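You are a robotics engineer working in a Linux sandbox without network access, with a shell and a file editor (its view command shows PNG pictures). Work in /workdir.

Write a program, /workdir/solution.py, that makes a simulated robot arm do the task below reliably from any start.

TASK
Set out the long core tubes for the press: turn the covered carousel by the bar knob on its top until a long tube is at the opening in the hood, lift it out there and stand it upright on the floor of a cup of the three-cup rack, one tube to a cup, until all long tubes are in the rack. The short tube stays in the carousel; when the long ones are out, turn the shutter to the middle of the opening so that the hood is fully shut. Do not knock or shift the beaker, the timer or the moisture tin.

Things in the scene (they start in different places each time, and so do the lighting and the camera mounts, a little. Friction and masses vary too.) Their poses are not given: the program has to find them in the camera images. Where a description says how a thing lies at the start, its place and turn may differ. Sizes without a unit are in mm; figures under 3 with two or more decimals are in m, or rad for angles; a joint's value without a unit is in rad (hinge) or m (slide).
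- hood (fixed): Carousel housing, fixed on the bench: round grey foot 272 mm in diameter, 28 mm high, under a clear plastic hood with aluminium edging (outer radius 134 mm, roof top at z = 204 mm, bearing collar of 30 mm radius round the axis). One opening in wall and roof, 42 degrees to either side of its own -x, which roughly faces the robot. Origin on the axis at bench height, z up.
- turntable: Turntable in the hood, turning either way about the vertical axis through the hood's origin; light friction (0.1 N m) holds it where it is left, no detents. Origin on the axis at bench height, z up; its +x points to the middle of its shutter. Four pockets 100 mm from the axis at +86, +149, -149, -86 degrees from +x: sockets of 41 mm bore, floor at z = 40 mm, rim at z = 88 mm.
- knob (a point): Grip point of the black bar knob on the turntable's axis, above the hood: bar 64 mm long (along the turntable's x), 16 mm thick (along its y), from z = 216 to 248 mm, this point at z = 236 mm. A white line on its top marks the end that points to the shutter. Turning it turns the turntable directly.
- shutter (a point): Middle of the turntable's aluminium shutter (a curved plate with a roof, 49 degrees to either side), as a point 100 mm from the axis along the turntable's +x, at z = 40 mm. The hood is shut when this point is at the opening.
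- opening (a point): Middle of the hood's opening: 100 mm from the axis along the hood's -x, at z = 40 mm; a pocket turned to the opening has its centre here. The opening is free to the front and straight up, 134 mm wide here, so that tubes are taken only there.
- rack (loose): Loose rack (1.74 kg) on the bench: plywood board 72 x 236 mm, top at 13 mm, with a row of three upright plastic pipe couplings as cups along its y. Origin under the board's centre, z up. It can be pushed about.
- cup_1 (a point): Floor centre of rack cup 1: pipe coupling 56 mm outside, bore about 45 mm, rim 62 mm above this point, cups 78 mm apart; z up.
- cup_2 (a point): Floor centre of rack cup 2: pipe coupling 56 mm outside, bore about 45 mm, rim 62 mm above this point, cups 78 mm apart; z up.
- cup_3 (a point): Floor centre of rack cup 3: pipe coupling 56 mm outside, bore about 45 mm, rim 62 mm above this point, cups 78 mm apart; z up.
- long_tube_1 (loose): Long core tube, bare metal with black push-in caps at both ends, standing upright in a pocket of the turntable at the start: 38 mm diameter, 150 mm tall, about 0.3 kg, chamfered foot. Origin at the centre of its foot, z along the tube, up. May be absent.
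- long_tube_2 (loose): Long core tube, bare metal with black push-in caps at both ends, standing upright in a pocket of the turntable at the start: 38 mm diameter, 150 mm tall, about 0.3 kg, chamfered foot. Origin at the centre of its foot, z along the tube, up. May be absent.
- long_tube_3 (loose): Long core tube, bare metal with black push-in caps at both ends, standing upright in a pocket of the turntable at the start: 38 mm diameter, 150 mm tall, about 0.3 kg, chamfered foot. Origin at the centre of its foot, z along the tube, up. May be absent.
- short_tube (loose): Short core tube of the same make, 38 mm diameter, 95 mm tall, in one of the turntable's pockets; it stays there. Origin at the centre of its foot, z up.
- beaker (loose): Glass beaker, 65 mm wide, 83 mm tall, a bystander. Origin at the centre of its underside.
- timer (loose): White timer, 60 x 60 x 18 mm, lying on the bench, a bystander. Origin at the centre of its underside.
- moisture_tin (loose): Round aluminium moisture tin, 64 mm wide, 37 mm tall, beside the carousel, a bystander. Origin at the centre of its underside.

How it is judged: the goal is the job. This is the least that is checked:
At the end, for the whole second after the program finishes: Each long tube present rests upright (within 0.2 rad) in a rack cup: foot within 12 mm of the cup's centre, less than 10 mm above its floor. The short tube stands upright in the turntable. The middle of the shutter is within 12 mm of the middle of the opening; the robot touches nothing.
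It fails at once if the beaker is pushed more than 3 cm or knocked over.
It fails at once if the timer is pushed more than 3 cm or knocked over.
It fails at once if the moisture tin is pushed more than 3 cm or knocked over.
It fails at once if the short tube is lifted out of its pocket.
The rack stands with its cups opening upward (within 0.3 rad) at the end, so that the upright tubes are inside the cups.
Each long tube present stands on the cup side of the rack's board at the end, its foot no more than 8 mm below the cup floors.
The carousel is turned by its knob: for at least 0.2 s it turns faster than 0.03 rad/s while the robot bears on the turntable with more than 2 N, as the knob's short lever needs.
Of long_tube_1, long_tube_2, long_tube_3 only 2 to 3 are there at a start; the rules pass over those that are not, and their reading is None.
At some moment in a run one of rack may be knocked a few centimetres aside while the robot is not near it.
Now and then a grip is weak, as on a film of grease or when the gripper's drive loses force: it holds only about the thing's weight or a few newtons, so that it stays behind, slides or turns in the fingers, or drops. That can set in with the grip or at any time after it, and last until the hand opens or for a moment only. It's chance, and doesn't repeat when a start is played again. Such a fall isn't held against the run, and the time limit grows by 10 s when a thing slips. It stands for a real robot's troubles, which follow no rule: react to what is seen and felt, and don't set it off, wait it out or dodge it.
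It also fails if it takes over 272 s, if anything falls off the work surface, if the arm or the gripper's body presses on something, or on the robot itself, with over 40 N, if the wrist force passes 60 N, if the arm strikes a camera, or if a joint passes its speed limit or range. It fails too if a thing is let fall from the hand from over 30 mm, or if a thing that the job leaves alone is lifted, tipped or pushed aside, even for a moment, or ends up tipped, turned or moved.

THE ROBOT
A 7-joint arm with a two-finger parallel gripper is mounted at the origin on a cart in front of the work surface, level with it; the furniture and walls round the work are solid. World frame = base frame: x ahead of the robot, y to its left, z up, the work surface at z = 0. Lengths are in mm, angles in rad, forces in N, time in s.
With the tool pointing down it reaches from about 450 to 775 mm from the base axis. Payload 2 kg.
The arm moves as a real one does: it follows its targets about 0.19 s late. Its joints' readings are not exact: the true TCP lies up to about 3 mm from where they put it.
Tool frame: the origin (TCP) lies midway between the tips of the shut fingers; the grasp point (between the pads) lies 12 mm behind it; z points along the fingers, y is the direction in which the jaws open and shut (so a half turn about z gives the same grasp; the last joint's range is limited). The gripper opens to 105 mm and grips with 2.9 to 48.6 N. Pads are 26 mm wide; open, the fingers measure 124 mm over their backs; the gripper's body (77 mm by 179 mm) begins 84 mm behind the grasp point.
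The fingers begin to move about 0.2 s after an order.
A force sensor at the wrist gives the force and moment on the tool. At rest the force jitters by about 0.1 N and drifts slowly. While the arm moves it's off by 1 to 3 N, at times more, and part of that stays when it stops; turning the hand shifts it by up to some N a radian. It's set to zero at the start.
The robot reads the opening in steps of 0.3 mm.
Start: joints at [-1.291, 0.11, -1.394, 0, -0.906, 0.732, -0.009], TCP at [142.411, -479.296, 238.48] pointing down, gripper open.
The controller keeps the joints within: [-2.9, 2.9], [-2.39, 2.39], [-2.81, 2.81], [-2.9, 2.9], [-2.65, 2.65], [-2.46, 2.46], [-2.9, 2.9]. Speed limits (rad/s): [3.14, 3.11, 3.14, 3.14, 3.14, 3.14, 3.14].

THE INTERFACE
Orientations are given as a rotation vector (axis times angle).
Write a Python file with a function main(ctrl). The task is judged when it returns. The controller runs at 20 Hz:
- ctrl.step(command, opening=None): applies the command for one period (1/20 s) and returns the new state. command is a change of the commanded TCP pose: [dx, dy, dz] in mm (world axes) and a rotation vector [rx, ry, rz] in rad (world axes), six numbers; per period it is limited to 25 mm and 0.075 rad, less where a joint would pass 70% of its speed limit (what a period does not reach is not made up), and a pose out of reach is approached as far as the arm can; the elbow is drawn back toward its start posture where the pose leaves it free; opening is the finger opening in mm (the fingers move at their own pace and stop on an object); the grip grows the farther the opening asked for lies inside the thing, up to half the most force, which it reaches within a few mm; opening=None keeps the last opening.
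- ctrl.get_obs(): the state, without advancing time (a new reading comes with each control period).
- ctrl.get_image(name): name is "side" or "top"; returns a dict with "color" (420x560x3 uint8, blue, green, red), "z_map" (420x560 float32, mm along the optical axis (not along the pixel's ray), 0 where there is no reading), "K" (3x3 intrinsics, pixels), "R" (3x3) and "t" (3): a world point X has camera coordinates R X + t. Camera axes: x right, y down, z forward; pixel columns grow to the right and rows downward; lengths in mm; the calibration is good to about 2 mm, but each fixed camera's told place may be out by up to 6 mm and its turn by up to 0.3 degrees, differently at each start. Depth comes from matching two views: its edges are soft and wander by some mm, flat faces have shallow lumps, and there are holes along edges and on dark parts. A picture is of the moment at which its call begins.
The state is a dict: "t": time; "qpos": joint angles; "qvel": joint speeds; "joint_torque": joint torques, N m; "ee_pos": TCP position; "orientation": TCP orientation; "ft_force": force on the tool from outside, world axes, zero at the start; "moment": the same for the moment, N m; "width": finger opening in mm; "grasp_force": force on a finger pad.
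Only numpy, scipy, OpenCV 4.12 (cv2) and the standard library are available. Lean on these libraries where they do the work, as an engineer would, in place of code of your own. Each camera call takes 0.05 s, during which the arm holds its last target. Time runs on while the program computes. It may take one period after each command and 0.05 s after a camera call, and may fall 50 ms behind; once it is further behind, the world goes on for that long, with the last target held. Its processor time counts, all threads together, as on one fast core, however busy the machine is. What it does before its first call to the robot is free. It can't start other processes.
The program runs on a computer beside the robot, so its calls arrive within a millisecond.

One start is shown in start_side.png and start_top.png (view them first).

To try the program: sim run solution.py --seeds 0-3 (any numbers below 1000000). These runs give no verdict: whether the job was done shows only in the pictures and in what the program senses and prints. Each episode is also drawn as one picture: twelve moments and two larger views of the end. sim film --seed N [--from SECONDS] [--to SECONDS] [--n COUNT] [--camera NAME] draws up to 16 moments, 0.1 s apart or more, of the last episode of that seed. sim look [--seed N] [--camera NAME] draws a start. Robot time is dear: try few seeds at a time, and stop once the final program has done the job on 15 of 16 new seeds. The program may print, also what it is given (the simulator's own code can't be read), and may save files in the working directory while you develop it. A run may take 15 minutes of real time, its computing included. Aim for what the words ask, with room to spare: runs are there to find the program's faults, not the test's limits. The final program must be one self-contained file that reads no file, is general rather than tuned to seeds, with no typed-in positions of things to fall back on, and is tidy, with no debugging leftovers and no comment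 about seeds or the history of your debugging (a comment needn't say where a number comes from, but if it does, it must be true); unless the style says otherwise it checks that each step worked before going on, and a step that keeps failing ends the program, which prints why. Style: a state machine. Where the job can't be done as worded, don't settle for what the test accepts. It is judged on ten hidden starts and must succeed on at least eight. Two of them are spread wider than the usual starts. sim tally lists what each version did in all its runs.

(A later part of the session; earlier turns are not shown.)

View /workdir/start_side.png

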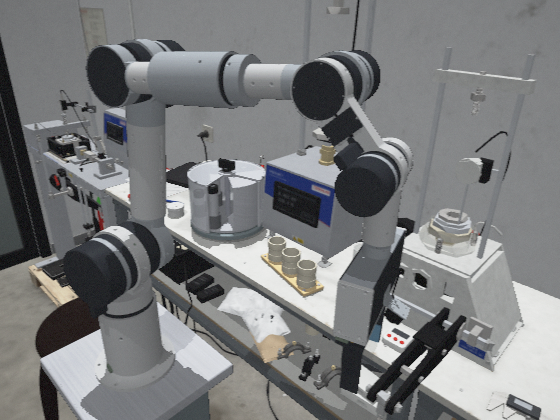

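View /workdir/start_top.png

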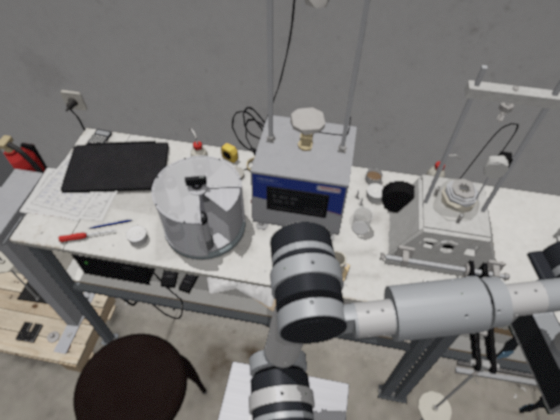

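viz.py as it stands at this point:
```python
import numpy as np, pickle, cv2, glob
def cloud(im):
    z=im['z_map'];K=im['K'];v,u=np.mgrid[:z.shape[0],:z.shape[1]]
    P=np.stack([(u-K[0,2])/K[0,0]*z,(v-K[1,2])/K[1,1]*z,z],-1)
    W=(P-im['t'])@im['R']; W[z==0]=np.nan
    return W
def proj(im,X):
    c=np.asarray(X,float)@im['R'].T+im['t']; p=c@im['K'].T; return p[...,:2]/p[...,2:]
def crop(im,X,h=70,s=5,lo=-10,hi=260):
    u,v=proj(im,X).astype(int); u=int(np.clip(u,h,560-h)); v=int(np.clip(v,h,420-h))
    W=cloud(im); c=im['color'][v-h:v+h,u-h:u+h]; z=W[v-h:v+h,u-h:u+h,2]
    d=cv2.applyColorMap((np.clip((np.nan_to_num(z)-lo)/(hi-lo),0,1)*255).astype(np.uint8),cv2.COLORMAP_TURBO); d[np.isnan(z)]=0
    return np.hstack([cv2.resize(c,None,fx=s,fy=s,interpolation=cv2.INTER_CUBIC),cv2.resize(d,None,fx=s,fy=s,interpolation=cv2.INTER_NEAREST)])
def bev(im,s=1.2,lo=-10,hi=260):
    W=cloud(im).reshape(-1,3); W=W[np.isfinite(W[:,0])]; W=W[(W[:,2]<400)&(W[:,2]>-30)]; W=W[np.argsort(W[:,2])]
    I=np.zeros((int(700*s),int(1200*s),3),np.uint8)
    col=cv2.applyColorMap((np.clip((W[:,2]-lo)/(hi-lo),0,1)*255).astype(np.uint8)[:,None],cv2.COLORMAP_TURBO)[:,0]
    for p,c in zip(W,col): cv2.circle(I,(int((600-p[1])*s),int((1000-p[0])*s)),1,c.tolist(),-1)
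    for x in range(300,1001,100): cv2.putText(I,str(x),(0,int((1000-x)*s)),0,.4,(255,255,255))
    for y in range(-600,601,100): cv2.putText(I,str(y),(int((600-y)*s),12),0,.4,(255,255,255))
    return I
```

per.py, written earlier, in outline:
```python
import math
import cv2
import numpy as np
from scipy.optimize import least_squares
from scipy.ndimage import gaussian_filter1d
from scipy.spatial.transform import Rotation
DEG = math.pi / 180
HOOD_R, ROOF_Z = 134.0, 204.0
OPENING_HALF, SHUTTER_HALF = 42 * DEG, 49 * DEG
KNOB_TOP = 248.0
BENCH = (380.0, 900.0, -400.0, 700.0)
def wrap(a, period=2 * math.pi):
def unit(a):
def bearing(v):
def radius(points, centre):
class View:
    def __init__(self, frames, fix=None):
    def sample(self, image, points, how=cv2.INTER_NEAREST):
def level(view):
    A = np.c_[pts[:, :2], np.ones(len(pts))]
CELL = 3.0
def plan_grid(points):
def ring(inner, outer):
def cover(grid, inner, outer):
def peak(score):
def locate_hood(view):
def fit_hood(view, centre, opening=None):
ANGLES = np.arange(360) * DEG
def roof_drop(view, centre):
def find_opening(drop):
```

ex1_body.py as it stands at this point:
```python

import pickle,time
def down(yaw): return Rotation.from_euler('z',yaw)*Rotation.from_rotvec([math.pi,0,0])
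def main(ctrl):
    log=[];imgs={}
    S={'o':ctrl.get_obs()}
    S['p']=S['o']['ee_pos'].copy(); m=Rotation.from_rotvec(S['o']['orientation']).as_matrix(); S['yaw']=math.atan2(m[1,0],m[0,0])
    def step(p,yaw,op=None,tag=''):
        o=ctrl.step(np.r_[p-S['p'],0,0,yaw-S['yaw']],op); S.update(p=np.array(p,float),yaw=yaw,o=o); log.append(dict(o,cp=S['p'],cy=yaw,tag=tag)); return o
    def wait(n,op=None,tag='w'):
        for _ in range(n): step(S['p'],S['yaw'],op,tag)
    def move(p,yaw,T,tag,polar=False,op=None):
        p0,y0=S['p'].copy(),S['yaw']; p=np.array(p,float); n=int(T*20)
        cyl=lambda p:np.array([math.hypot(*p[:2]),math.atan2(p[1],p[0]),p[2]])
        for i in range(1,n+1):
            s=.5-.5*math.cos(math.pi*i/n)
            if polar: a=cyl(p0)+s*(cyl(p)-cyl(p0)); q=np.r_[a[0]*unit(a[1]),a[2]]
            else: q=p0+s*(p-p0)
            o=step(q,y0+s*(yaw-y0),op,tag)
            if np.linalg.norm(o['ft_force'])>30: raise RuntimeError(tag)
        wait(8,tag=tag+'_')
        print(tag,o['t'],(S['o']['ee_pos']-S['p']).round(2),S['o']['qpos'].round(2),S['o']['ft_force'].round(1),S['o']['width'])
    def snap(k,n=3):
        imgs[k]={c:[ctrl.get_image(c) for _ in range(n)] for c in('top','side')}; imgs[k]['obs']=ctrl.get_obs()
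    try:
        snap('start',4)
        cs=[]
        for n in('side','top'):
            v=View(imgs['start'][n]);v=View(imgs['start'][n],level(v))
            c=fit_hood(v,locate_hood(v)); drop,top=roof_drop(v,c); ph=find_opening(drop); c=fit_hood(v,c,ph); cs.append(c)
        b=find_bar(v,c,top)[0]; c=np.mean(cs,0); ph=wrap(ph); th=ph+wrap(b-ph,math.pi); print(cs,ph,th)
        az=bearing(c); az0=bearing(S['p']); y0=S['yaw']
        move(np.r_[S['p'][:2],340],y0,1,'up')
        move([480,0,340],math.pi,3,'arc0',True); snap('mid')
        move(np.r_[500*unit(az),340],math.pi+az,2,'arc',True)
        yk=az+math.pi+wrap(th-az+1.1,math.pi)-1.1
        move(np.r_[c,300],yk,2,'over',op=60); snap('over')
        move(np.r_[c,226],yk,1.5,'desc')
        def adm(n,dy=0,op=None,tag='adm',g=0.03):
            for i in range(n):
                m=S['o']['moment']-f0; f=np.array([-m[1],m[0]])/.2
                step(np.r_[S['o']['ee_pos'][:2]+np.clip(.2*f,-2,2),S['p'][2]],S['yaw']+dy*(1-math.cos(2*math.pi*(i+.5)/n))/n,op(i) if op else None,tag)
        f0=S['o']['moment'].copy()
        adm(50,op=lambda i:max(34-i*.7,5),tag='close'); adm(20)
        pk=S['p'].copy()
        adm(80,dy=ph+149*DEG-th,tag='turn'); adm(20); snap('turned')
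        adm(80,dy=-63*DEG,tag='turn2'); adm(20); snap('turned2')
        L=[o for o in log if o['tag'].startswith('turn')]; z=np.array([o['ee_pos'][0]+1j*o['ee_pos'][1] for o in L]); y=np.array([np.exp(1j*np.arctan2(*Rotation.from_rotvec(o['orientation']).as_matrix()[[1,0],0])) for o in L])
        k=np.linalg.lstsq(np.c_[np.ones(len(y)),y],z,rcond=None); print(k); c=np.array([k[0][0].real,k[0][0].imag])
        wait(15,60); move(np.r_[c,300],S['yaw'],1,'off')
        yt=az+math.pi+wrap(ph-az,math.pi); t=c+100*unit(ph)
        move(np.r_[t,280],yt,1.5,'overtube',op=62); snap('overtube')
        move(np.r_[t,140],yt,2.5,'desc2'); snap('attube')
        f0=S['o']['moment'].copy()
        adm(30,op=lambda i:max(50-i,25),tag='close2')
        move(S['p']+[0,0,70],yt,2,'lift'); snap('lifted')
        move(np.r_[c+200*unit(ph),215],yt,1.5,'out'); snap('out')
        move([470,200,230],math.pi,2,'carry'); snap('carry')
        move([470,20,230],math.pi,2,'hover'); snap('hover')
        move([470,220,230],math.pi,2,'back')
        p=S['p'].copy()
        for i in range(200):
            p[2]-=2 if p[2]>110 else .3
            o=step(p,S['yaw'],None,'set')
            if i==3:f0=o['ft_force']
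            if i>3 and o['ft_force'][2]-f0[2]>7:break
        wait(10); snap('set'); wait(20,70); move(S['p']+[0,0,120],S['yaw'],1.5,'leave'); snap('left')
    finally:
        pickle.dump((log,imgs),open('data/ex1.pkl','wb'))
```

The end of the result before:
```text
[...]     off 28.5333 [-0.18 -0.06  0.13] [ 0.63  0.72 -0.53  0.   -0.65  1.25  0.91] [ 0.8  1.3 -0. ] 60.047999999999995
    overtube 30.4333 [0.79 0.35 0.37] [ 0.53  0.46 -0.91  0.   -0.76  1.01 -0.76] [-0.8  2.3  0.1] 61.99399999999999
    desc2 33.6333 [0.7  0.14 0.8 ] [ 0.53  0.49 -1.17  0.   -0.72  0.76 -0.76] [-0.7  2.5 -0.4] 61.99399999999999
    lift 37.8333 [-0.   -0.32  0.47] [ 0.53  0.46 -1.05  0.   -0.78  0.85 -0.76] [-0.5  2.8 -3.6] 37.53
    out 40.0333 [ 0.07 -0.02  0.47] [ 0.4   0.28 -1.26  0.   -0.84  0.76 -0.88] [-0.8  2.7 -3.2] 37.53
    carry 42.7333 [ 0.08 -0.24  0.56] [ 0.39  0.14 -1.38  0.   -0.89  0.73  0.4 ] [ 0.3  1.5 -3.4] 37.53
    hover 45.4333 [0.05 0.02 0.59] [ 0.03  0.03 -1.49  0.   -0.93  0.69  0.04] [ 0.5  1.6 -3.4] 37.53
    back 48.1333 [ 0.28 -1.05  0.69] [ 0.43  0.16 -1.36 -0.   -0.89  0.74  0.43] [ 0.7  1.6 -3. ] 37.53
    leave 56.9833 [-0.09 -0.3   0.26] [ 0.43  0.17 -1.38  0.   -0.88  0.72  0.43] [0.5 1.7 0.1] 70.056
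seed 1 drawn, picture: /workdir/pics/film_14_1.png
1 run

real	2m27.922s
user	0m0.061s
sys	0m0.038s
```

```bash
cd /workdir; ls -la data/ex1.pkl; cat > t3.py <<'E'
import pickle,numpy as np
u=pickle._Unpickler(open('data/ex1.pkl','rb'))
try:u.load()
except Exception as e:print(repr(e))
log=u.metastack[0][0]
st=u.metastack[1]; imgs={st[i]:st[i+1] for i in range(0,len(st)-1,2)}
imgs={k:v for k,v in imgs.items() if len(v)==3}
print(len(log),list(imgs))
pickle.dump((log,imgs),open('data/ex1r.pkl','wb'))
np.set_printoptions(suppress=True,linewidth=200)
for i,o in enumerate(log):
  if o['t']>12.3 and (i%8==0 or o['tag']=='set' and o['cp'][2]<104 or o['tag']=='close2' and i%2==0): print(o['tag'],round(o['t'],2),o['cp'].round(1),o['ee_pos'].round(1),o['qpos'][6].round(2),o['ft_force'].round(1),o['moment'].round(2),round(o['width'],1),round(o['grasp_force'],1))
E
python3 t3.py
```

View /workdir/pics/film_14_1.png

```text
-rw-r--r-- 1 agent agent 67108864 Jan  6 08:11 data/ex1.pkl
EOFError()
1070 ['start', 'mid', 'over', 'turned', 'turned2', 'overtube']
desc_ 12.43 [571.1 421.  226. ] [571.3 420.8 227.5] 2.05 [-0.1 -0.5  0.2] [ 0.   -0.    0.01] 60.0 0.0
close 12.83 [572.  421.3 226. ] [572.  421.3 227.1] 2.05 [-0.4  0.   0.3] [ 0.01  0.01 -0.01] 60.0 0.0
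close 13.23 [570.9 420.5 226. ] [570.6 420.4 226.7] 2.05 [ 0.  -0.1  0.4] [-0.01  0.02 -0.  ] 30.3 0.0
close 13.63 [570.8 420.5 226. ] [570.8 420.5 226.3] 2.05 [-0.2 -0.2  0.1] [ 0.02 -0.01  0.  ] 24.5 0.0
close 14.03 [570.6 420.4 226. ] [570.5 420.3 226.1] 2.05 [-1.2  0.6  0.7] [ 0.08  0.26 -0.01] 18.9 0.5
close 14.43 [568.4 420.  226. ] [569.1 420.  226. ] 2.05 [-2.   1.8 -4.1] [ 0.15  0.64 -0.03] 15.8 24.3
close 14.83 [568.8 420.3 226. ] [569.1 420.  226. ] 2.05 [ 0.2  3.3 -6. ] [0.35 0.34 0.05] 15.8 24.3
adm 15.23 [569.2 419.8 226. ] [569.1 420.  226. ] 2.05 [ 2.   0.7 -5.7] [-0.2  -0.05  0.08] 15.8 24.3
adm 15.63 [569.6 420.1 226. ] [569.1 420.  226. ] 2.05 [ 4.2  2.  -6. ] [ 0.1  -0.47  0.07] 15.8 24.3
adm 16.03 [570.  420.4 226. ] [569.1 420.  226.1] 2.05 [  5.5   3.  -17.8] [ 0.37 -0.89  0.05] 15.8 24.3
turn 16.43 [570.1 420.4 226. ] [569.1 420.  226.1] 2.05 [  6.5   3.5 -20. ] [ 0.46 -1.    0.05] 15.8 24.3
turn 16.83 [570.1 420.5 226. ] [569.1 420.  226.1] 2.03 [  6.2   4.1 -22.2] [ 0.57 -0.95 -0.07] 15.8 24.3
turn 17.23 [569.5 420.8 226. ] [568.8 419.9 226.1] 1.92 [  4.8   5.8 -19.7] [ 0.99 -0.68 -0.11] 15.8 24.3
turn 17.63 [568.9 420.3 226. ] [568.2 419.6 226. ] 1.67 [  2.7   3.7 -14.4] [ 0.63 -0.5  -0.11] 15.8 24.3
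turn 18.03 [567.9 419.4 226. ] [567.5 419.1 226. ] 1.3 [  1.9   2.  -11.5] [ 0.15 -0.37 -0.12] 15.8 24.3
turn 18.43 [567.9 417.8 226. ] [567.1 418.1 226. ] 0.87 [  4.   -1.2 -14.3] [-0.34 -0.75 -0.14] 15.8 24.3
turn 18.83 [568.1 416.6 226. ] [567.  417.1 226. ] 0.44 [  5.4  -2.5 -14.3] [-0.73 -1.1  -0.13] 15.8 24.3
turn 19.23 [568.7 415.4 226. ] [567.3 416.4 226. ] 0.11 [  8.7  -5.4 -15.2] [-1.06 -1.41 -0.13] 15.8 24.3
turn 19.63 [568.8 415.2 226. ] [567.6 416.  226. ] -0.1 [  6.   -3.2 -14.9] [-0.71 -1.17 -0.13] 15.8 24.3
turn 20.03 [568.9 415.1 226. ] [567.7 415.8 226. ] -0.18 [  5.9  -2.7 -14.5] [-0.66 -1.17 -0.13] 15.8 24.3
adm 20.43 [568.9 415.1 226. ] [567.8 415.8 226. ] -0.19 [  6.   -2.4 -14.5] [-0.64 -1.15 -0.12] 15.8 24.3
adm 20.83 [568.9 415.1 226. ] [567.8 415.8 226. ] -0.19 [  6.1  -2.8 -14. ] [-0.66 -1.16 -0.13] 15.8 24.3
turn2 21.53 [568.9 415.1 226. ] [567.8 415.8 226. ] -0.19 [  5.8  -2.6 -13.4] [-0.65 -1.16 -0.12] 15.8 24.3
turn2 21.93 [568.9 415.1 226. ] [567.8 415.8 226. ] -0.19 [  6.1  -2.5 -13.6] [-0.65 -1.16 -0.09] 15.8 24.3
turn2 22.33 [568.7 415.3 226. ] [567.7 415.8 226. ] -0.16 [  5.1  -1.6 -12.8] [-0.44 -0.93  0.04] 15.8 24.3
turn2 22.73 [568.  416.1 226. ] [567.6 416.  226.1] -0.07 [  2.9   2.  -16. ] [ 0.4  -0.39  0.06] 15.8 24.3
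turn2 23.13 [567.6 417.  226. ] [567.4 416.3 226.1] 0.09 [  2.    4.3 -16.9] [ 0.7  -0.29  0.08] 15.8 24.3
turn2 23.53 [567.6 417.7 226. ] [567.2 416.7 226.1] 0.29 [  2.9   6.8 -16.9] [ 1.19 -0.4   0.06] 15.8 24.3
turn2 23.93 [567.5 418.7 226. ] [567.1 417.2 226.1] 0.5 [  3.2  10.2 -17.1] [ 1.82 -0.4   0.08] 15.8 24.3
turn2 24.33 [567.8 419.6 226. ] [567.1 417.7 226.1] 0.69 [  4.3  11.1 -17.9] [ 2.08 -0.56  0.09] 15.8 24.3
turn2 24.73 [567.7 420.  226. ] [567.1 418.  226.1] 0.83 [  5.   14.1 -20.1] [ 2.23 -0.61  0.08] 15.8 24.3
turn2 25.13 [567.8 420.1 226. ] [567.1 418.1 226.1] 0.9 [  5.2  14.6 -23.8] [ 2.34 -0.73  0.09] 15.8 24.3
adm 25.53 [568.1 420.1 226. ] [567.1 418.2 226.1] 0.91 [  6.6  11.9 -24.4] [ 1.88 -0.98  0.08] 15.8 24.3
adm 25.93 [567.5 419.7 226. ] [567.1 418.2 226.1] 0.91 [  3.3  10.  -21.5] [ 1.46 -0.36  0.08] 15.8 24.3
adm 26.33 [567.5 419.7 226. ] [567.2 418.2 226.1] 0.91 [  3.5   9.9 -21.6] [ 1.46 -0.37  0.07] 15.8 24.3
w 27.03 [567.5 419.7 226. ] [567.  417.9 227.2] 0.92 [-0.2  1.5  0.8] [-0.05  0.08 -0.03] 19.7 0.0
w 27.43 [567.5 419.7 226. ] [567.8 418.4 229.2] 0.92 [ 0.6  1.3 -0.2] [ 0.    0.01 -0.03] 59.8 0.0
off 27.83 [567.9 419.2 241.3] [567.4 419.2 230.6] 0.92 [0.7 1.5 0.2] [ 0.    0.01 -0.02] 60.0 0.0
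off 28.23 [569.1 418.  284.7] [568.1 419.7 266. ] 0.91 [1.2 1.1 0.1] [-0.    0.   -0.03] 60.0 0.0
off_ 28.63 [569.5 417.5 300. ] [568.1 419.4 297.6] 0.91 [0.4 0.8 0. ] [ 0.   -0.   -0.02] 60.0 0.0
overtube 29.03 [569.2 416.5 299.8] [569.6 417.5 300.3] 0.91 [0.9 1.3 0.2] [-0.02  0.01 -0.03] 60.0 0.0
overtube 29.43 [562.6 393.5 295. ] [568.4 408.  297. ] 0.71 [ 0.9  2.4 -0.2] [ 0.02  0.01 -0.03] 62.0 0.0
overtube 29.83 [551.4 354.6 286.9] [559.1 374.4 290.8] 0.14 [0.3 2.3 0.4] [-0.02  0.02 -0.04] 62.0 0.0
overtube 30.23 [543.1 325.6 280.9] [548.8 338.2 283.7] -0.47 [-1.3  2.3  0.5] [-0.02  0.01 -0.04] 62.0 0.0
overtube_ 30.63 [541.9 321.4 280. ] [544.2 323.  280.4] -0.74 [-0.2  2.1  0.3] [-0.01 -0.   -0.03] 62.0 0.0
desc2 31.33 [541.9 321.4 277.8] [542.  321.2 280.4] -0.76 [-0.8  2.8 -0.3] [-0.02 -0.   -0.03] 62.0 0.0
desc2 31.73 [541.9 321.4 261. ] [541.9 321.2 270.7] -0.76 [-1.8  2.2  0.9] [-0.02  0.   -0.02] 62.0 0.0
desc2 32.13 [541.9 321.4 231.6] [540.5 320.4 246.4] -0.76 [-1.1  2.1 -0.5] [-0.03  0.02 -0.04] 62.0 0.0
desc2 32.53 [541.9 321.4 196.9] [542.  321.2 216.6] -0.76 [-1.   2.3 -0.4] [-0.02  0.02 -0.05] 62.0 0.0
desc2 32.93 [541.9 321.4 165.4] [541.9 321.2 180. ] -0.76 [-1.   3.   1.1] [-0.02  0.   -0.02] 62.0 0.0
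desc2 33.33 [541.9 321.4 144.9] [541.9 321.1 153.6] -0.76 [-0.7  2.2  0.7] [-0.    0.01 -0.03] 62.0 0.0
desc2_ 33.73 [541.9 321.4 140. ] [541.9 321.2 141.6] -0.76 [-1.2  2.6 -0.1] [-0.01  0.   -0.03] 62.0 0.0
close2 34.43 [542.3 321.4 140. ] [542.2 321.3 140.3] -0.76 [-0.8  2.4  0. ] [-0.02  0.01 -0.04] 62.0 0.0
close2 34.53 [542.  321.2 140. ] [541.8 321.1 139.9] -0.76 [-0.7  2.7  0.1] [-0.02  0.01 -0.05] 62.0 0.0
close2 34.63 [541.6 321.  140. ] [541.5 320.9 139.7] -0.76 [-1.3  2.5  0.9] [-0.01  0.01 -0.03] 52.5 0.0
close2 34.73 [541.8 321.  140. ] [541.8 321.1 139.7] -0.76 [-0.4  2.3  0.5] [-0.06 -0.12 -0.04] 47.8 0.3
close2 34.83 [541.8 321.  140. ] [541.6 320.8 139.6] -0.76 [-0.6  2.   0.6] [-0.05 -0.13 -0.03] 45.6 0.3
close2 34.93 [541.8 320.5 140. ] [541.7 320.4 139.6] -0.76 [-0.1  1.9  1. ] [-0.06 -0.18 -0.03] 43.6 0.4
close2 35.03 [542.1 320.3 140. ] [541.9 320.2 139.5] -0.76 [-0.2  2.   1. ] [-0.05 -0.17 -0.05] 41.4 0.4
close2 35.13 [541.9 320.  140. ] [541.6 319.8 139.4] -0.76 [-0.3  2.4  0.8] [-0.04 -0.14 -0.02] 39.5 0.3
close2 35.23 [541.7 319.6 140. ] [541.6 319.6 139.4] -0.76 [-0.7  3.1  1.1] [ 0.06  0.02 -0.04] 37.8 19.9
close2 35.33 [541.6 319.6 140. ] [541.6 319.5 139.4] -0.76 [-0.8  2.7  2.8] [ 0.08  0.03 -0.05] 37.8 24.0
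close2 35.43 [541.5 319.6 140. ] [541.6 319.5 139.3] -0.76 [-1.   3.   4.1] [ 0.09  0.07 -0.05] 37.8 24.0
close2 35.53 [541.5 319.6 140. ] [541.6 319.5 139.4] -0.76 [-0.7  2.6  2.2] [ 0.09  0.1  -0.03] 37.8 24.0
close2 35.63 [541.5 319.5 140. ] [541.4 319.4 139.5] -0.76 [-0.5  2.6 -2.2] [ 0.06 -0.06 -0.05] 37.8 24.0
close2 35.73 [541.4 319.3 140. ] [541.3 319.2 139.6] -0.76 [-0.5  2.7 -3.3] [ 0.01 -0.07 -0.06] 37.8 24.0
close2 35.83 [541.4 319.2 140. ] [541.5 319.2 140.1] -0.76 [-1.   3.1 -3.3] [-0.03  0.02 -0.04] 37.8 24.0
lift 36.03 [541.4 319.2 141.7] [541.6 319.1 141. ] -0.76 [-1.   2.6 -3.2] [-0.02  0.01 -0.04] 37.8 24.0
lift 36.43 [541.4 319.2 154.4] [540.5 318.4 146. ] -0.76 [-0.3  2.4 -3.8] [ 0.15 -0.11 -0.02] 37.8 24.0
lift 36.83 [541.4 319.2 175. ] [541.2 318.7 165.5] -0.76 [-1.7  1.7 -4.2] [-0.02  0.   -0.03] 37.5 24.3
lift 37.23 [541.4 319.2 195.6] [541.5 318.9 187.1] -0.76 [-1.3  2.2 -3.2] [-0.01 -0.   -0.03] 37.5 24.3
lift 37.63 [541.4 319.2 208.3] [541.5 318.9 204.1] -0.76 [-0.6  3.2 -2.9] [-0.03  0.01 -0.05] 37.5 24.3
lift_ 38.03 [541.4 319.2 210. ] [541.5 318.9 210.3] -0.76 [-0.9  2.4 -3.3] [-0.02  0.01 -0.03] 37.5 24.3
out 38.73 [540.2 315.1 210.2] [541.5 318.9 211.1] -0.76 [-0.9  3.1 -3.4] [ 0.02  0.03 -0.03] 37.5 24.3
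out 39.13 [532.1 286.7 211.7] [536.5 301.5 212.4] -0.78 [-1.7  2.6 -3.9] [ 0.    0.01 -0.04] 37.5 24.3
out 39.53 [521.1 248.8 213.8] [526.2 265.4 213.8] -0.83 [-1.   2.7 -2.9] [-0.01  0.02 -0.02] 37.5 24.3
out 39.93 [514.6 226.3 214.9] [517.  233.8 215.3] -0.87 [-0.9  1.5 -3.4] [-0.05  0.01 -0.03] 37.5 24.3
out_ 40.33 [514.3 225.3 215. ] [514.5 225.4 215.5] -0.88 [-1.1  2.6 -3.3] [-0.01  0.01 -0.04] 37.5 24.3
carry 41.03 [511.9 223.9 215.8] [513.8 224.7 215.7] -0.86 [-0.1  2.9 -3.1] [-0.01 -0.   -0.03] 37.5 24.3
carry 41.43 [502.2 218.4 219.1] [507.3 221.  218. ] -0.68 [-1.   2.6 -2.2] [-0.03  0.   -0.04] 37.5 24.3
carry 41.83 [488.7 210.7 223.7] [495.2 214.1 222.2] -0.33 [ 0.1  2.2 -3.6] [-0.01  0.01 -0.04] 37.5 24.3
carry 42.23 [476.5 203.7 227.8] [481.9 206.5 226.8] 0.06 [ 0.4  1.3 -2.3] [-0.01  0.02 -0.04] 37.5 24.3
carry 42.63 [470.3 200.2 229.9] [472.5 201.1 230.1] 0.32 [ 0.4  1.  -2.9] [-0.01  0.02 -0.04] 37.5 24.3
carry_ 43.03 [470. 200. 230.] [470.1 199.8 230.6] 0.4 [ 0.5  1.5 -3.2] [-0.01  0.02 -0.03] 37.5 24.3
hover 43.73 [470.  190.2 230. ] [470.  197.4 230.5] 0.4 [ 0.4  1.9 -3.1] [ 0.03  0.03 -0.04] 37.5 24.3
hover 44.13 [470.  150.9 230. ] [470.1 170.8 230.7] 0.35 [ 0.6  2.3 -3.3] [ 0.03  0.02 -0.04] 37.5 24.3
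hover 44.53 [470.   95.9 230. ] [470.3 121.2 230.7] 0.25 [ 1.4  2.1 -3.2] [-0.01  0.   -0.04] 37.5 24.3
hover 44.93 [470.   46.4 230. ] [470.3  67.3 230.6] 0.14 [ 0.9  1.6 -4.3] [-0.01  0.02 -0.04] 37.5 24.3
hover 45.33 [470.   21.1 230. ] [470.1  29.6 230.6] 0.06 [-0.   1.8 -3.6] [-0.04  0.02 -0.03] 37.5 24.3
hover_ 45.73 [470.  20. 230.] [470.1  20.2 230.6] 0.04 [ 0.5  1.2 -3.7] [-0.    0.03 -0.03] 37.5 24.3
back 46.43 [470.   30.9 230. ] [470.   19.9 230.6] 0.04 [ 0.   1.4 -3.7] [-0.05  0.03 -0.03] 37.5 24.3
back 46.83 [470.   74.6 230. ] [468.1  50.6 230.2] 0.11 [ 0.8  1.7 -4.4] [-0.03  0.06 -0.03] 37.5 24.3
back 47.23 [470.  135.6 230. ] [469.8 106.3 230.3] 0.22 [ 0.7  1.9 -1.9] [-0.01  0.02 -0.02] 37.5 24.3
back 47.63 [470.  190.7 230. ] [470.1 166.3 230.5] 0.34 [ 0.2  1.1 -3.3] [ 0.03  0.01 -0.01] 37.5 24.3
back 48.03 [470.  218.8 230. ] [470.3 208.3 230.5] 0.41 [ 0.7  1.5 -2.2] [ 0.03  0.02 -0.02] 37.5 24.3
back_ 48.43 [470. 220. 230.] [470.3 218.8 230.7] 0.43 [ 0.4  1.6 -3.3] [-0.01  0.01 -0.02] 37.5 24.3
set 48.83 [470. 220. 218.] [471.6 220.4 228.9] 0.43 [ 0.7  1.9 -2.7] [ 0.03 -0.01 -0.02] 37.5 24.3
set 49.23 [470. 220. 202.] [470.1 219.8 210.3] 0.43 [ 1.2  1.5 -3.5] [-0.    0.03 -0.03] 37.5 24.3
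set 49.63 [470. 220. 186.] [470.1 219.8 194. ] 0.43 [-0.3  1.4 -3.4] [-0.01  0.01 -0.03] 37.5 24.3
set 50.03 [470. 220. 170.] [470.1 219.8 178. ] 0.43 [ 0.9  2.4 -3.4] [-0.    0.01 -0.03] 37.5 24.3
set 50.43 [470. 220. 154.] [470.1 219.8 162. ] 0.43 [ 0.7  2.1 -2.4] [ 0.    0.03 -0.03] 37.5 24.3
set 50.83 [470. 220. 138.] [470.1 219.8 146. ] 0.43 [ 0.8  1.7 -2.6] [-0.    0.03 -0.04] 37.5 24.3
set 51.23 [470. 220. 122.] [470.1 219.8 130. ] 0.43 [ 0.6  2.1 -3.9] [-0.01  0.01 -0.03] 37.5 24.3
set 51.63 [470.  220.  109.4] [470.  219.7 114.1] 0.43 [ 0.9  1.5 -3.2] [ 0.01  0.01 -0.03] 37.5 24.3
set 52.03 [470. 220. 107.] [470.1 219.8 108.9] 0.43 [ 0.4  1.6 -2.8] [ 0.    0.   -0.02] 37.5 24.3
set 52.43 [470.  220.  104.6] [470.  219.8 106.3] 0.43 [ 0.3  1.8 -3.2] [-0.01  0.01 -0.03] 37.5 24.3
set 52.58 [470.  220.  103.7] [470.  219.8 105.4] 0.43 [ 0.3  1.3 -3.3] [-0.    0.02 -0.02] 37.5 24.3
set 52.63 [470.  220.  103.4] [470.  219.8 105.1] 0.43 [ 0.4  0.9 -2.8] [-0.    0.02 -0.03] 37.5 24.3
set 52.68 [470.  220.  103.1] [470.  219.8 104.8] 0.43 [ 0.2  1.4 -2.9] [-0.01  0.02 -0.03] 37.5 24.3
set 52.73 [470.  220.  102.8] [470.  219.8 104.5] 0.43 [ 0.4  1.8 -3. ] [-0.    0.02 -0.03] 37.5 24.3
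set 52.78 [470.  220.  102.5] [470.  219.8 104.2] 0.43 [ 0.4  1.6 -3.1] [-0.    0.02 -0.03] 37.5 24.3
set 52.83 [470.  220.  102.2] [470.  219.8 103.9] 0.43 [ 0.8  1.8 -3.1] [-0.01  0.03 -0.03] 37.5 24.3
set 52.88 [470.  220.  101.9] [470.  219.8 103.6] 0.43 [ 0.1  1.8 -2.8] [-0.    0.02 -0.03] 37.5 24.3
set 52.93 [470.  220.  101.6] [470.  219.8 103.3] 0.43 [ 0.7  1.7 -3.1] [-0.    0.03 -0.03] 37.5 24.3
set 52.98 [470.  220.  101.3] [470.  219.8 103. ] 0.43 [ 0.6  1.8 -2.9] [-0.    0.02 -0.03] 37.5 24.3
set 53.03 [470. 220. 101.] [470.  219.8 102.7] 0.43 [ 0.3  2.1 -3.3] [-0.    0.01 -0.03] 37.5 24.3
set 53.08 [470.  220.  100.7] [470.  219.8 102.4] 0.43 [ 0.2  2.  -3.2] [ 0.    0.02 -0.02] 37.5 24.3
set 53.13 [470.  220.  100.4] [470.  219.8 102.1] 0.43 [ 0.4  2.  -3.1] [ 0.01  0.03 -0.03] 37.5 24.3
set 53.18 [470.  220.  100.1] [470.  219.8 101.8] 0.43 [ 0.6  1.5 -2.7] [-0.    0.01 -0.04] 37.5 24.3
set 53.23 [470.  220.   99.8] [470.  219.8 101.5] 0.43 [ 0.7  1.8 -3.3] [-0.01  0.02 -0.03] 37.5 24.3
set 53.28 [470.  220.   99.5] [470.  219.8 101.2] 0.43 [ 0.6  1.9 -3. ] [-0.01  0.02 -0.03] 37.5 24.3
set 53.33 [470.  220.   99.2] [470.  219.7 100.9] 0.43 [ 0.6  1.7 -3. ] [-0.    0.02 -0.02] 37.5 24.3
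set 53.38 [470.  220.   98.9] [470.  219.7 100.6] 0.43 [ 0.4  1.7 -3.1] [-0.01  0.02 -0.02] 37.5 24.3
set 53.43 [470.  220.   98.6] [470.  219.8 100.3] 0.43 [ 0.2  1.6 -2.9] [-0.01  0.02 -0.04] 37.5 24.3
set 53.48 [470.  220.   98.3] [470.  219.8 100. ] 0.43 [ 0.2  1.7 -0.6] [-0.05 -0.01 -0.03] 37.5 24.3
set 53.53 [470. 220.  98.] [470.3 219.8 100. ] 0.43 [0.6 1.1 0.3] [-0.24  0.   -0.03] 37.5 24.3
set 53.58 [470.  220.   97.7] [470.4 219.9 100. ] 0.43 [0.6 0.7 1.1] [-0.32  0.   -0.02] 37.5 24.3
set 53.63 [470.  220.   97.4] [470.7 220.   99.9] 0.43 [0.8 0.7 1.8] [-0.32 -0.03 -0.03] 37.5 24.3
set 53.68 [470.  220.   97.1] [471.  220.1  99.8] 0.43 [1.3 0.6 4.3] [-0.34 -0.07 -0.02] 37.5 24.3
w 54.03 [470.  220.   97.1] [471.2 220.2  98.9] 0.43 [ 0.9 -0.2  6.1] [-0.41 -0.14 -0.02] 37.5 24.3
w 54.73 [470.  220.   97.1] [470.9 220.1  98.5] 0.43 [0.6 1.1 0.7] [ 0.   -0.01 -0.03] 41.4 0.0
w 55.13 [470.  220.   97.1] [470.  219.8  97.4] 0.43 [0.4 1.8 0.3] [ 0.01  0.01 -0.04] 70.1 0.0
leave 55.53 [470.  220.   97.4] [470.  219.8  97.4] 0.43 [ 0.5  1.6 -0. ] [ 0.   -0.   -0.02] 70.1 0.0
leave 55.93 [470.  220.  121.8] [467.3 218.5 102.3] 0.43 [ 0.1  2.6 -1.5] [-0.01  0.01 -0.03] 70.1 0.0
leave 56.33 [470.  220.  169.6] [470.2 219.8 147.3] 0.43 [ 0.3  1.4 -0.6] [-0.    0.01 -0.03] 70.1 0.0
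leave 56.73 [470.  220.  209.1] [470.3 219.9 193.9] 0.43 [0.8 2.1 0.8] [-0.    0.01 -0.03] 70.1 0.0
leave_ 57.13 [470.  220.  217.1] [470.2 219.8 216.3] 0.43 [ 0.6  1.5 -0. ] [-0.   -0.01 -0.03] 70.1 0.0
```

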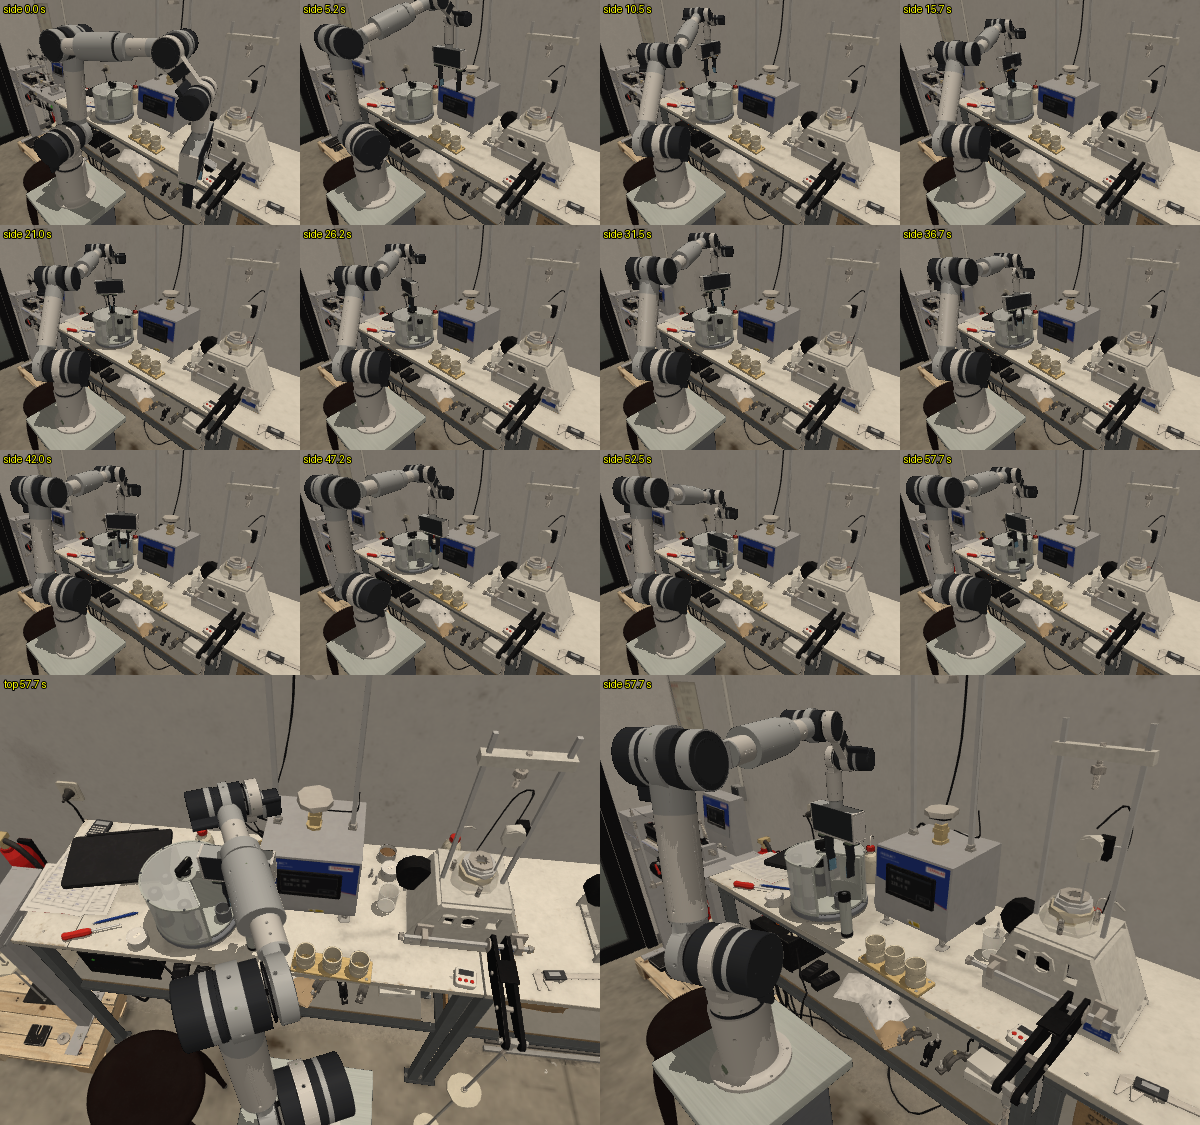

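```bash
cd /workdir; cat > t4.py <<'E'
from viz import *
from per import *
log,im=pickle.load(open('data/ex1r.pkl','rb'))
cv2.imwrite('pics/c0.png',np.vstack([np.hstack([crop(im[k]['side'][0],[540,340,220],h=70,s=3.4,hi=400) for k in ks]) for ks in(('turned','turned2'),('overtube','over'))]+[np.hstack([crop(im['mid']['side'][0],[480,0,380],h=70,s=3.4,lo=300,hi=500),crop(im['turned']['top'][0],[500,150,80],h=70,s=3.4)])]))
v=View(im['start']['side']);fix=level(v)
for k in('turned','turned2','overtube'):
    v=View(im[k]['side'],fix); c=fit_hood(v,np.array([573.,416.]),-1.85); t=c+100*unit(-1.85)
    P=v.points[radius(v.points,t)<35]; print(k,c,t,np.histogram(P[:,2],np.arange(30,211,10))[0])
    for z0 in(95,125,155):
        q=P[(P[:,2]>z0)&(P[:,2]<z0+30)]
        if len(q)>10:print(z0,len(q),least_squares(lambda c:radius(q,c)-19,t,loss='cauchy',f_scale=2).x-t)
E
python3 t4.py
```

View /workdir/pics/c0.png

```text
turned [574.0466969  420.75216902] [546.48767222 324.62464872] [61 57 41 37 33 46 30 30 31 29 24 28 26 28 24 39 13  0]
95 92 [ 6.9453511  -7.23209799]
125 81 [ 5.78198912 -5.32611136]
155 78 [ 7.41280898 -8.66759001]
turned2 [572.69291004 422.78700403] [545.13388536 326.65948374] [61 51 32 38 32 39 39 26 28 29 26 24 30 22 28 40 12  0]
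95 82 [ 7.10134388 -9.21771596]
125 79 [ 6.4542738  -7.13079597]
155 83 [  9.19915814 -11.67122357]
overtube [571.30767193 424.09010955] [543.74864724 327.96258926] [66 40 30 33 24 35 33 27 31 27 26 25 24 29 27 38 13  0]
95 84 [  8.35676049 -10.21133254]
125 79 [ 6.51834998 -7.17552645]
155 78 [ 10.08501598 -12.54246112]
```

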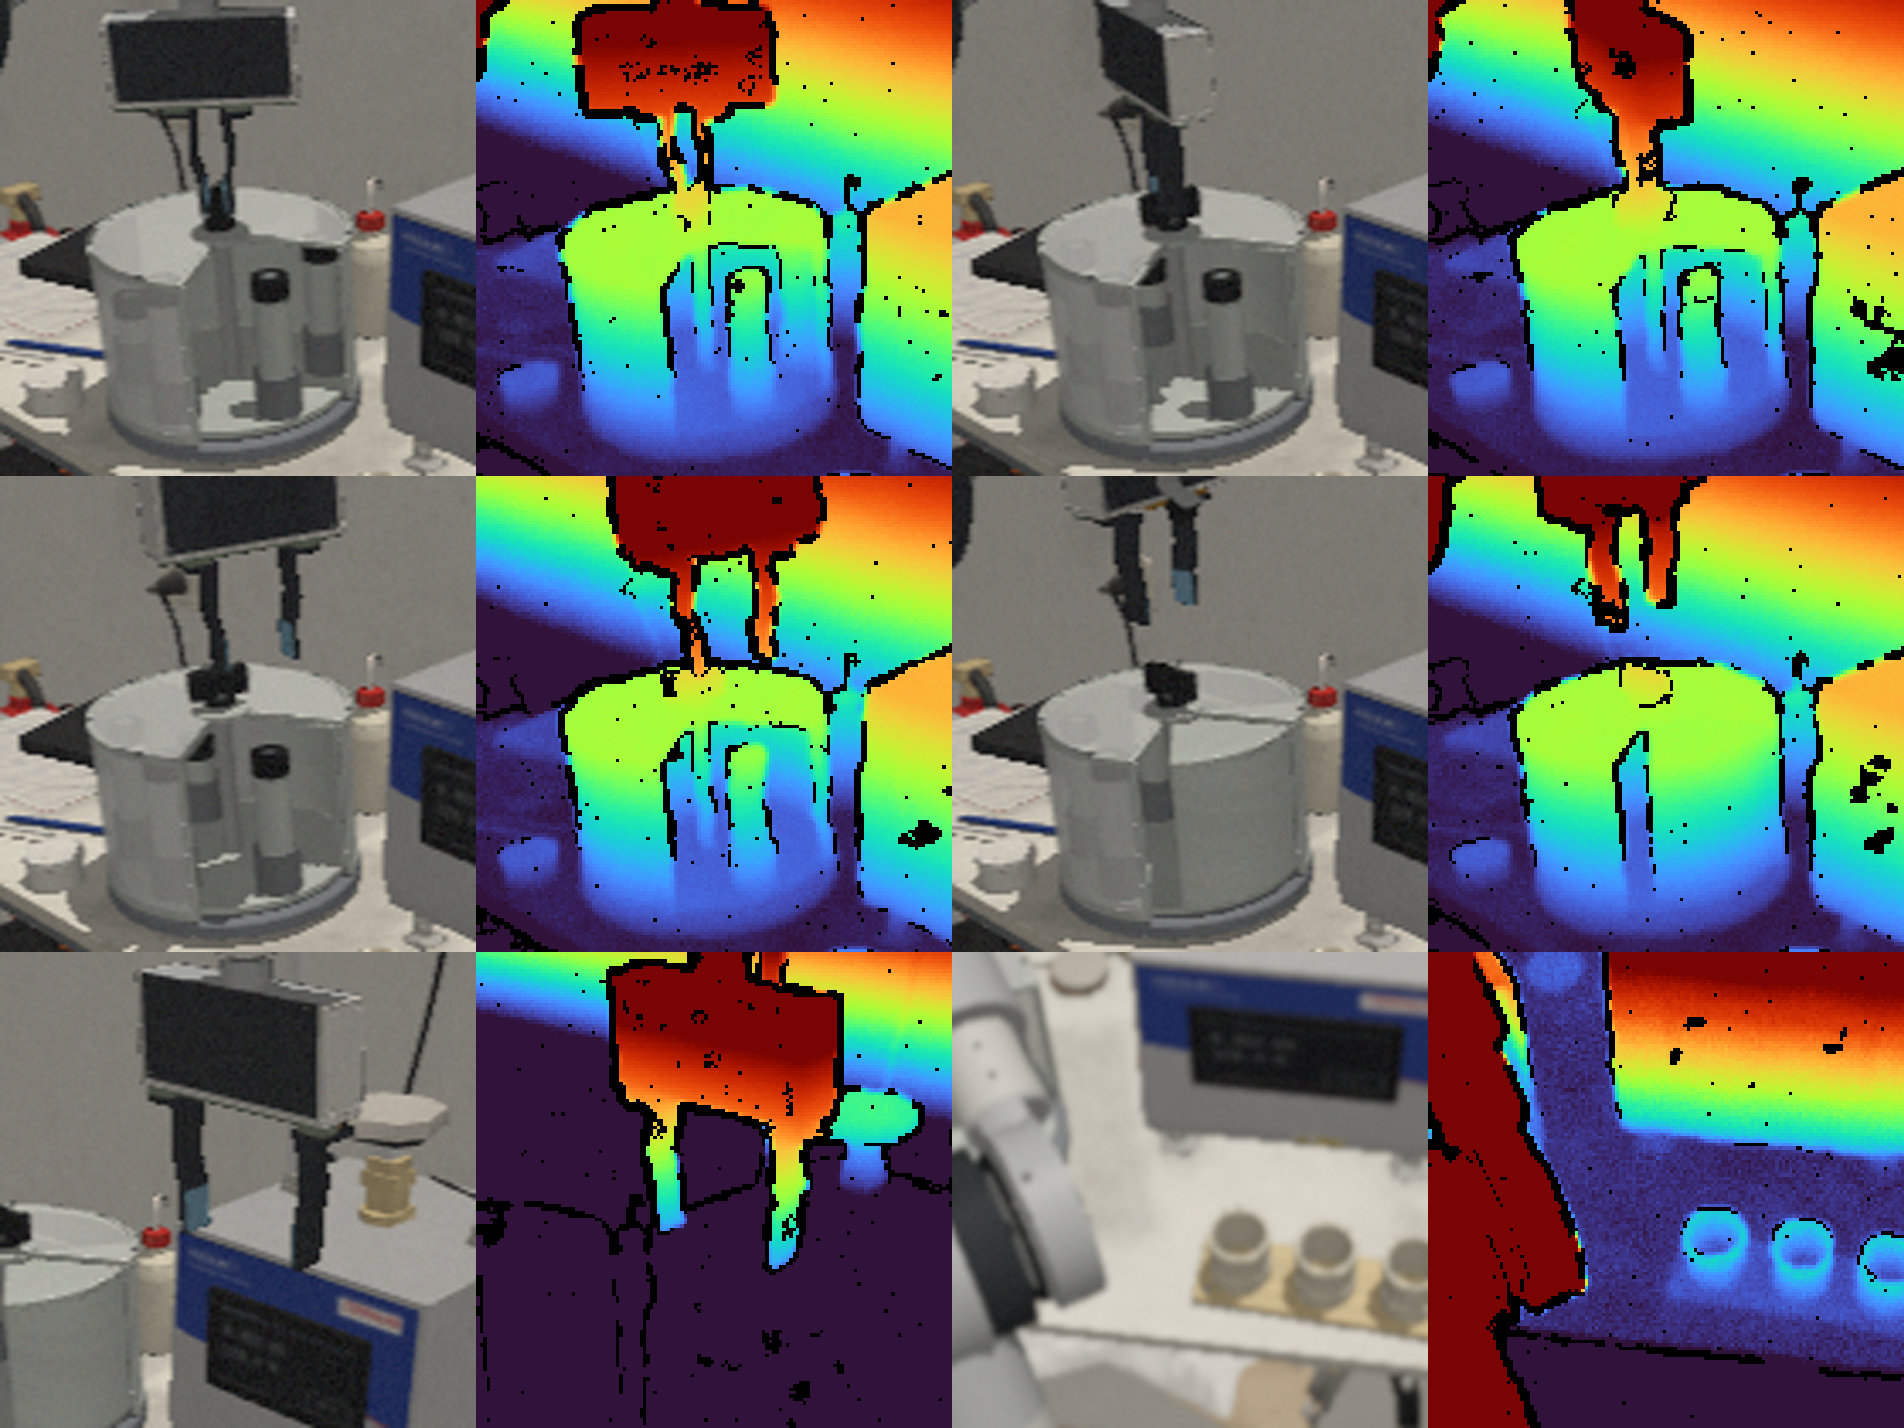

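```bash
cd /workdir; cat >> per.py <<'E'

CUP_R, CUP_PITCH, CUP_RIM = 28.0, 78.0, 75.0
def cups_of(pose):
    return pose[:2] + np.outer([-1, 0, 1], CUP_PITCH * unit(pose[2]))
def locate_rack(view):
    z = view.points[:, 2]
    low = plan_grid(view.points[(z > 25) & (z < 82)])
    cup = cover(low, 21, 31) - cover(low, 34, 44) - cover(low,0,12)*0.0
    cup = cup.clip(0)
    best = (0, None)
    for a in np.arange(0, 180, 3) * DEG:
        dx, dy = CUP_PITCH * unit(a) / CELL
        sh = lambda s: cv2.warpAffine(cup, np.float32([[1, 0, s * dy], [0, 1, s * dx]]), cup.shape[::-1])
        score = cup * sh(1) * sh(-1)
        if score.max() > best[0]:
            best = score.max(), np.r_[peak(score), a]
    return best[0] ** (1 / 3), best[1]
def fit_rack(view, pose):
    pts = view.points[(view.points[:, 2] > 24) & (view.points[:, 2] < 66) & (radius(view.points, pose) < 130)]
    for band in (10, 6, 5):
        cups = cups_of(pose)
        own = np.argmin([radius(pts, c) for c in cups], 0)
        out = pts[:, :2] - cups[own]
        facing = abs(wrap(bearing(out) - bearing(view.eye[:2] - cups[own]))) < 70 * DEG
        use = facing & (abs(np.hypot(*out.T) - CUP_R) < band)
        p, o = pts[use, :2], own[use]
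        fit = least_squares(lambda q: np.hypot(*(p - cups_of(q)[o]).T) - CUP_R, pose, loss="soft_l1", f_scale=1.5, x_scale=[1, 1, 0.01])
        pose = fit.x
    return pose, np.bincount(o, minlength=3), fit.fun, pts[use], o
E
cat > t5.py <<'E'
from viz import *
from per import *
import time
np.set_printoptions(suppress=True,linewidth=200,precision=2)
log,im=pickle.load(open('data/ex1r.pkl','rb'))
for n in('side','top'):
  fix=level(View(im['start'][n]))
  for k in im:
    v=View(im[k][n],fix); t=time.time();s,p=locate_rack(v); t=time.time()-t
    if s<.15: print(n,k,s);continue
    q,cnt,res,P,o=fit_rack(v,p); print(n,k,round(s,2),p,q[:2],round(q[2]/DEG,2),cnt,res.std().round(2),np.array([res[o==i].mean() for i in range(3)]),np.array([res[abs(P[:,2]-z)<3].mean() for z in range(27,66,6)]),round(t,3))
for f in sorted(glob.glob('data/g*')):
    d=pickle.load(open(f,'rb')); v=View(d['side']);v=View(d['side'],level(v)); s,p=locate_rack(v); q,cnt,res,P,o=fit_rack(v,p); print(round(s,2),p,q[:2],round(q[2]/DEG,2),cnt,res.std().round(2),np.array([res[o==i].mean() for i in range(3)]))
a=View(im['start']['side']).xyz[...,2];b=View(im['turned']['side']).xyz[...,2];c=View(im['turned2']['side']).xyz[...,2]
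f=lambda z:cv2.applyColorMap((np.clip((np.nan_to_num(z,nan=-20)+8)/12,0,1)*255).astype(np.uint8),cv2.COLORMAP_TURBO)[200:380,160:460]
cv2.imwrite('pics/T.png',cv2.resize(np.vstack([f(a),f(b),f(c)]),None,fx=2,fy=2))
# kinematics
l0,_=pickle.load(open('data/ex0.pkl','rb'))
Q=np.array([o['qpos'] for o in log+l0]);X=np.array([o['ee_pos'] for o in log+l0])
a1=Q[:,1];a2=a1-Q[:,2];a3=a2-Q[:,4];a4=a3+Q[:,5]
m=abs(Q[:,3])<.002
r=X[:,0]*np.cos(Q[:,0])+X[:,1]*np.sin(Q[:,0]); lat=-X[:,0]*np.sin(Q[:,0])+X[:,1]*np.cos(Q[:,0])
A=np.c_[np.ones(len(Q)),np.exp(-1j*np.c_[a1,a2,a3,a4])*1j][m]
k=np.linalg.lstsq(A,(r+1j*X[:,2])[m],rcond=None);print(k[0],k[1],lat[m].mean(),lat[m].std(),a4[m].std())
E
python3 t5.py 2>&1 | grep -v -i warn
```

View /workdir/pics/T.png

```text
side start 0.49 [468.5   15.5    1.52] [469.79  17.06] 86.76 [204 203 176] 1.36 [-0.23 -0.01  0.09] [ 0.67  0.18 -0.6  -0.97 -0.55  0.11  0.76] 0.136
side mid 0.51 [468.5   15.5    1.52] [469.82  17.14] 86.72 [211 205 175] 1.58 [-0.31  0.09  0.03] [ 0.8   0.07 -0.79 -1.13 -0.95  0.46  0.99] 0.071
side over 0.52 [468.5   15.5    1.52] [469.86  17.28] 87.09 [209 206 176] 1.55 [-0.28  0.04  0.13] [ 0.98  0.21 -0.86 -0.99 -0.58 -0.01  0.77] 0.076
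side turned 0.49 [468.5   15.5    1.52] [469.72  16.85] 86.98 [207 210 179] 1.42 [-0.44  0.49 -0.24] [ 0.5   0.3  -0.53 -0.84 -0.47  0.17  0.37] 0.066
side turned2 0.5 [468.5   15.5    1.52] [469.55  17.34] 86.85 [211 203 174] 1.52 [-0.45  0.42 -0.02] [ 0.42  0.21 -0.58 -1.   -0.78  0.57  0.89] 0.065
side overtube 0.52 [468.5   15.5    1.52] [469.66  17.09] 86.82 [206 207 177] 1.55 [-0.31  0.09  0.1 ] [ 0.81  0.08 -0.65 -0.82 -0.59 -0.03  0.79] 0.098
top start 0.2 [ 615.5  -215.5     0.63] [ 611.8  -216.46] 34.71 [ 19  12 127] 1.58 [-0.29  0.7  -0.1 ] [ 0.11 -0.62  0.36 -0.26  0.5   0.09 -0.45] 0.094
top mid 0.17 [ 615.5  -218.5     0.58] [ 612.96 -216.74] 35.26 [ 27  12 125] 1.63 [-0.43  0.24  0.01] [-0.47 -0.36  0.05  0.01  0.01  0.22  0.17] 0.076
top over 0.49 [462.5   27.5    1.52] [465.13  25.76] 86.35 [128 120 119] 1.48 [ 0.18 -0.89  0.1 ] [ 0.54 -0.22 -0.66 -0.7  -0.3   0.17 -0.32] 0.068
top turned 0.51 [465.5   27.5    1.52] [465.48  25.86] 86.41 [128 124 114] 1.45 [ 0.15 -0.94  0.11] [ 0.4  -0.1  -0.72 -0.78 -0.55  0.07 -0.11] 0.077
top turned2 0.49 [465.5   27.5    1.52] [465.27  26.14] 86.95 [125 124 116] 1.31 [-0.01 -0.47 -0.05] [ 0.35  0.04 -0.36 -0.53 -0.33  0.06 -0.59] 0.092
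top overtube 0.51 [465.5   27.5    1.52] [465.26  25.89] 86.68 [127 124 117] 1.32 [ 0.21 -0.8   0.02] [ 0.38 -0.15 -0.53 -0.67 -0.31  0.02 -0.22] 0.066
0.49 [468.5   15.5    1.52] [469.83  17.54] 86.79 [209 205 179] 1.43 [-0.37  0.26  0.  ]
0.49 [480.5    0.5    1.52] [481.43   0.82] 88.22 [217 184 194] 1.54 [ 0.08 -1.05  0.61]
0.54 [504.5  -65.5    1.57] [505.14 -63.7 ] 90.49 [218 208 195] 1.6 [ 0.24 -0.49 -0.18]
0.5 [483.5  -32.5    1.52] [486.01 -31.03] 85.17 [217 206 180] 1.45 [-0.02 -0.09 -0.02]
0.49 [501.5  -32.5    1.36] [504.09 -33.15] 76.7 [227 186 149] 1.75 [-0.71  0.89 -0.22]
0.56 [ 480.5  -119.5     1.47] [ 482.07 -116.9 ] 85.17 [215 218 207] 1.56 [ 0.19 -0.36 -0.04]
0.53 [468.5  -98.5    1.41] [469.91 -96.82] 79.93 [232 207 175] 1.61 [-0.4   0.02  0.37]
0.56 [483.5  -44.5    1.52] [484.13 -44.6 ] 85.59 [228 222 200] 1.52 [-0.08  0.36 -0.29]
0.52 [483.5  -26.5    1.57] [485.48 -26.14] 89.24 [220 202 199] 1.49 [ 0.   -0.   -0.16]
0.56 [462.5  -65.5    1.68] [462.4 -63.4] 96.19 [240 216 207] 1.55 [-0.09  0.19 -0.33]
0.57 [480.5    0.5    1.52] [482.2    2.29] 87.52 [222 203 196] 1.6 [ 0.05 -0.38  0.15]
0.54 [510.5  -23.5    1.68] [513.77 -23.02] 96.6 [210 218 186] 1.64 [-0.02  0.05 -0.29]
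[ -0.  +270.64j 355.27  -0.01j 386.13  +0.02j 113.39  -0.01j 326.69  +0.j  ] [0.01] 4.4680593569419775 0.12036000209278791 0.002576966313516284
```

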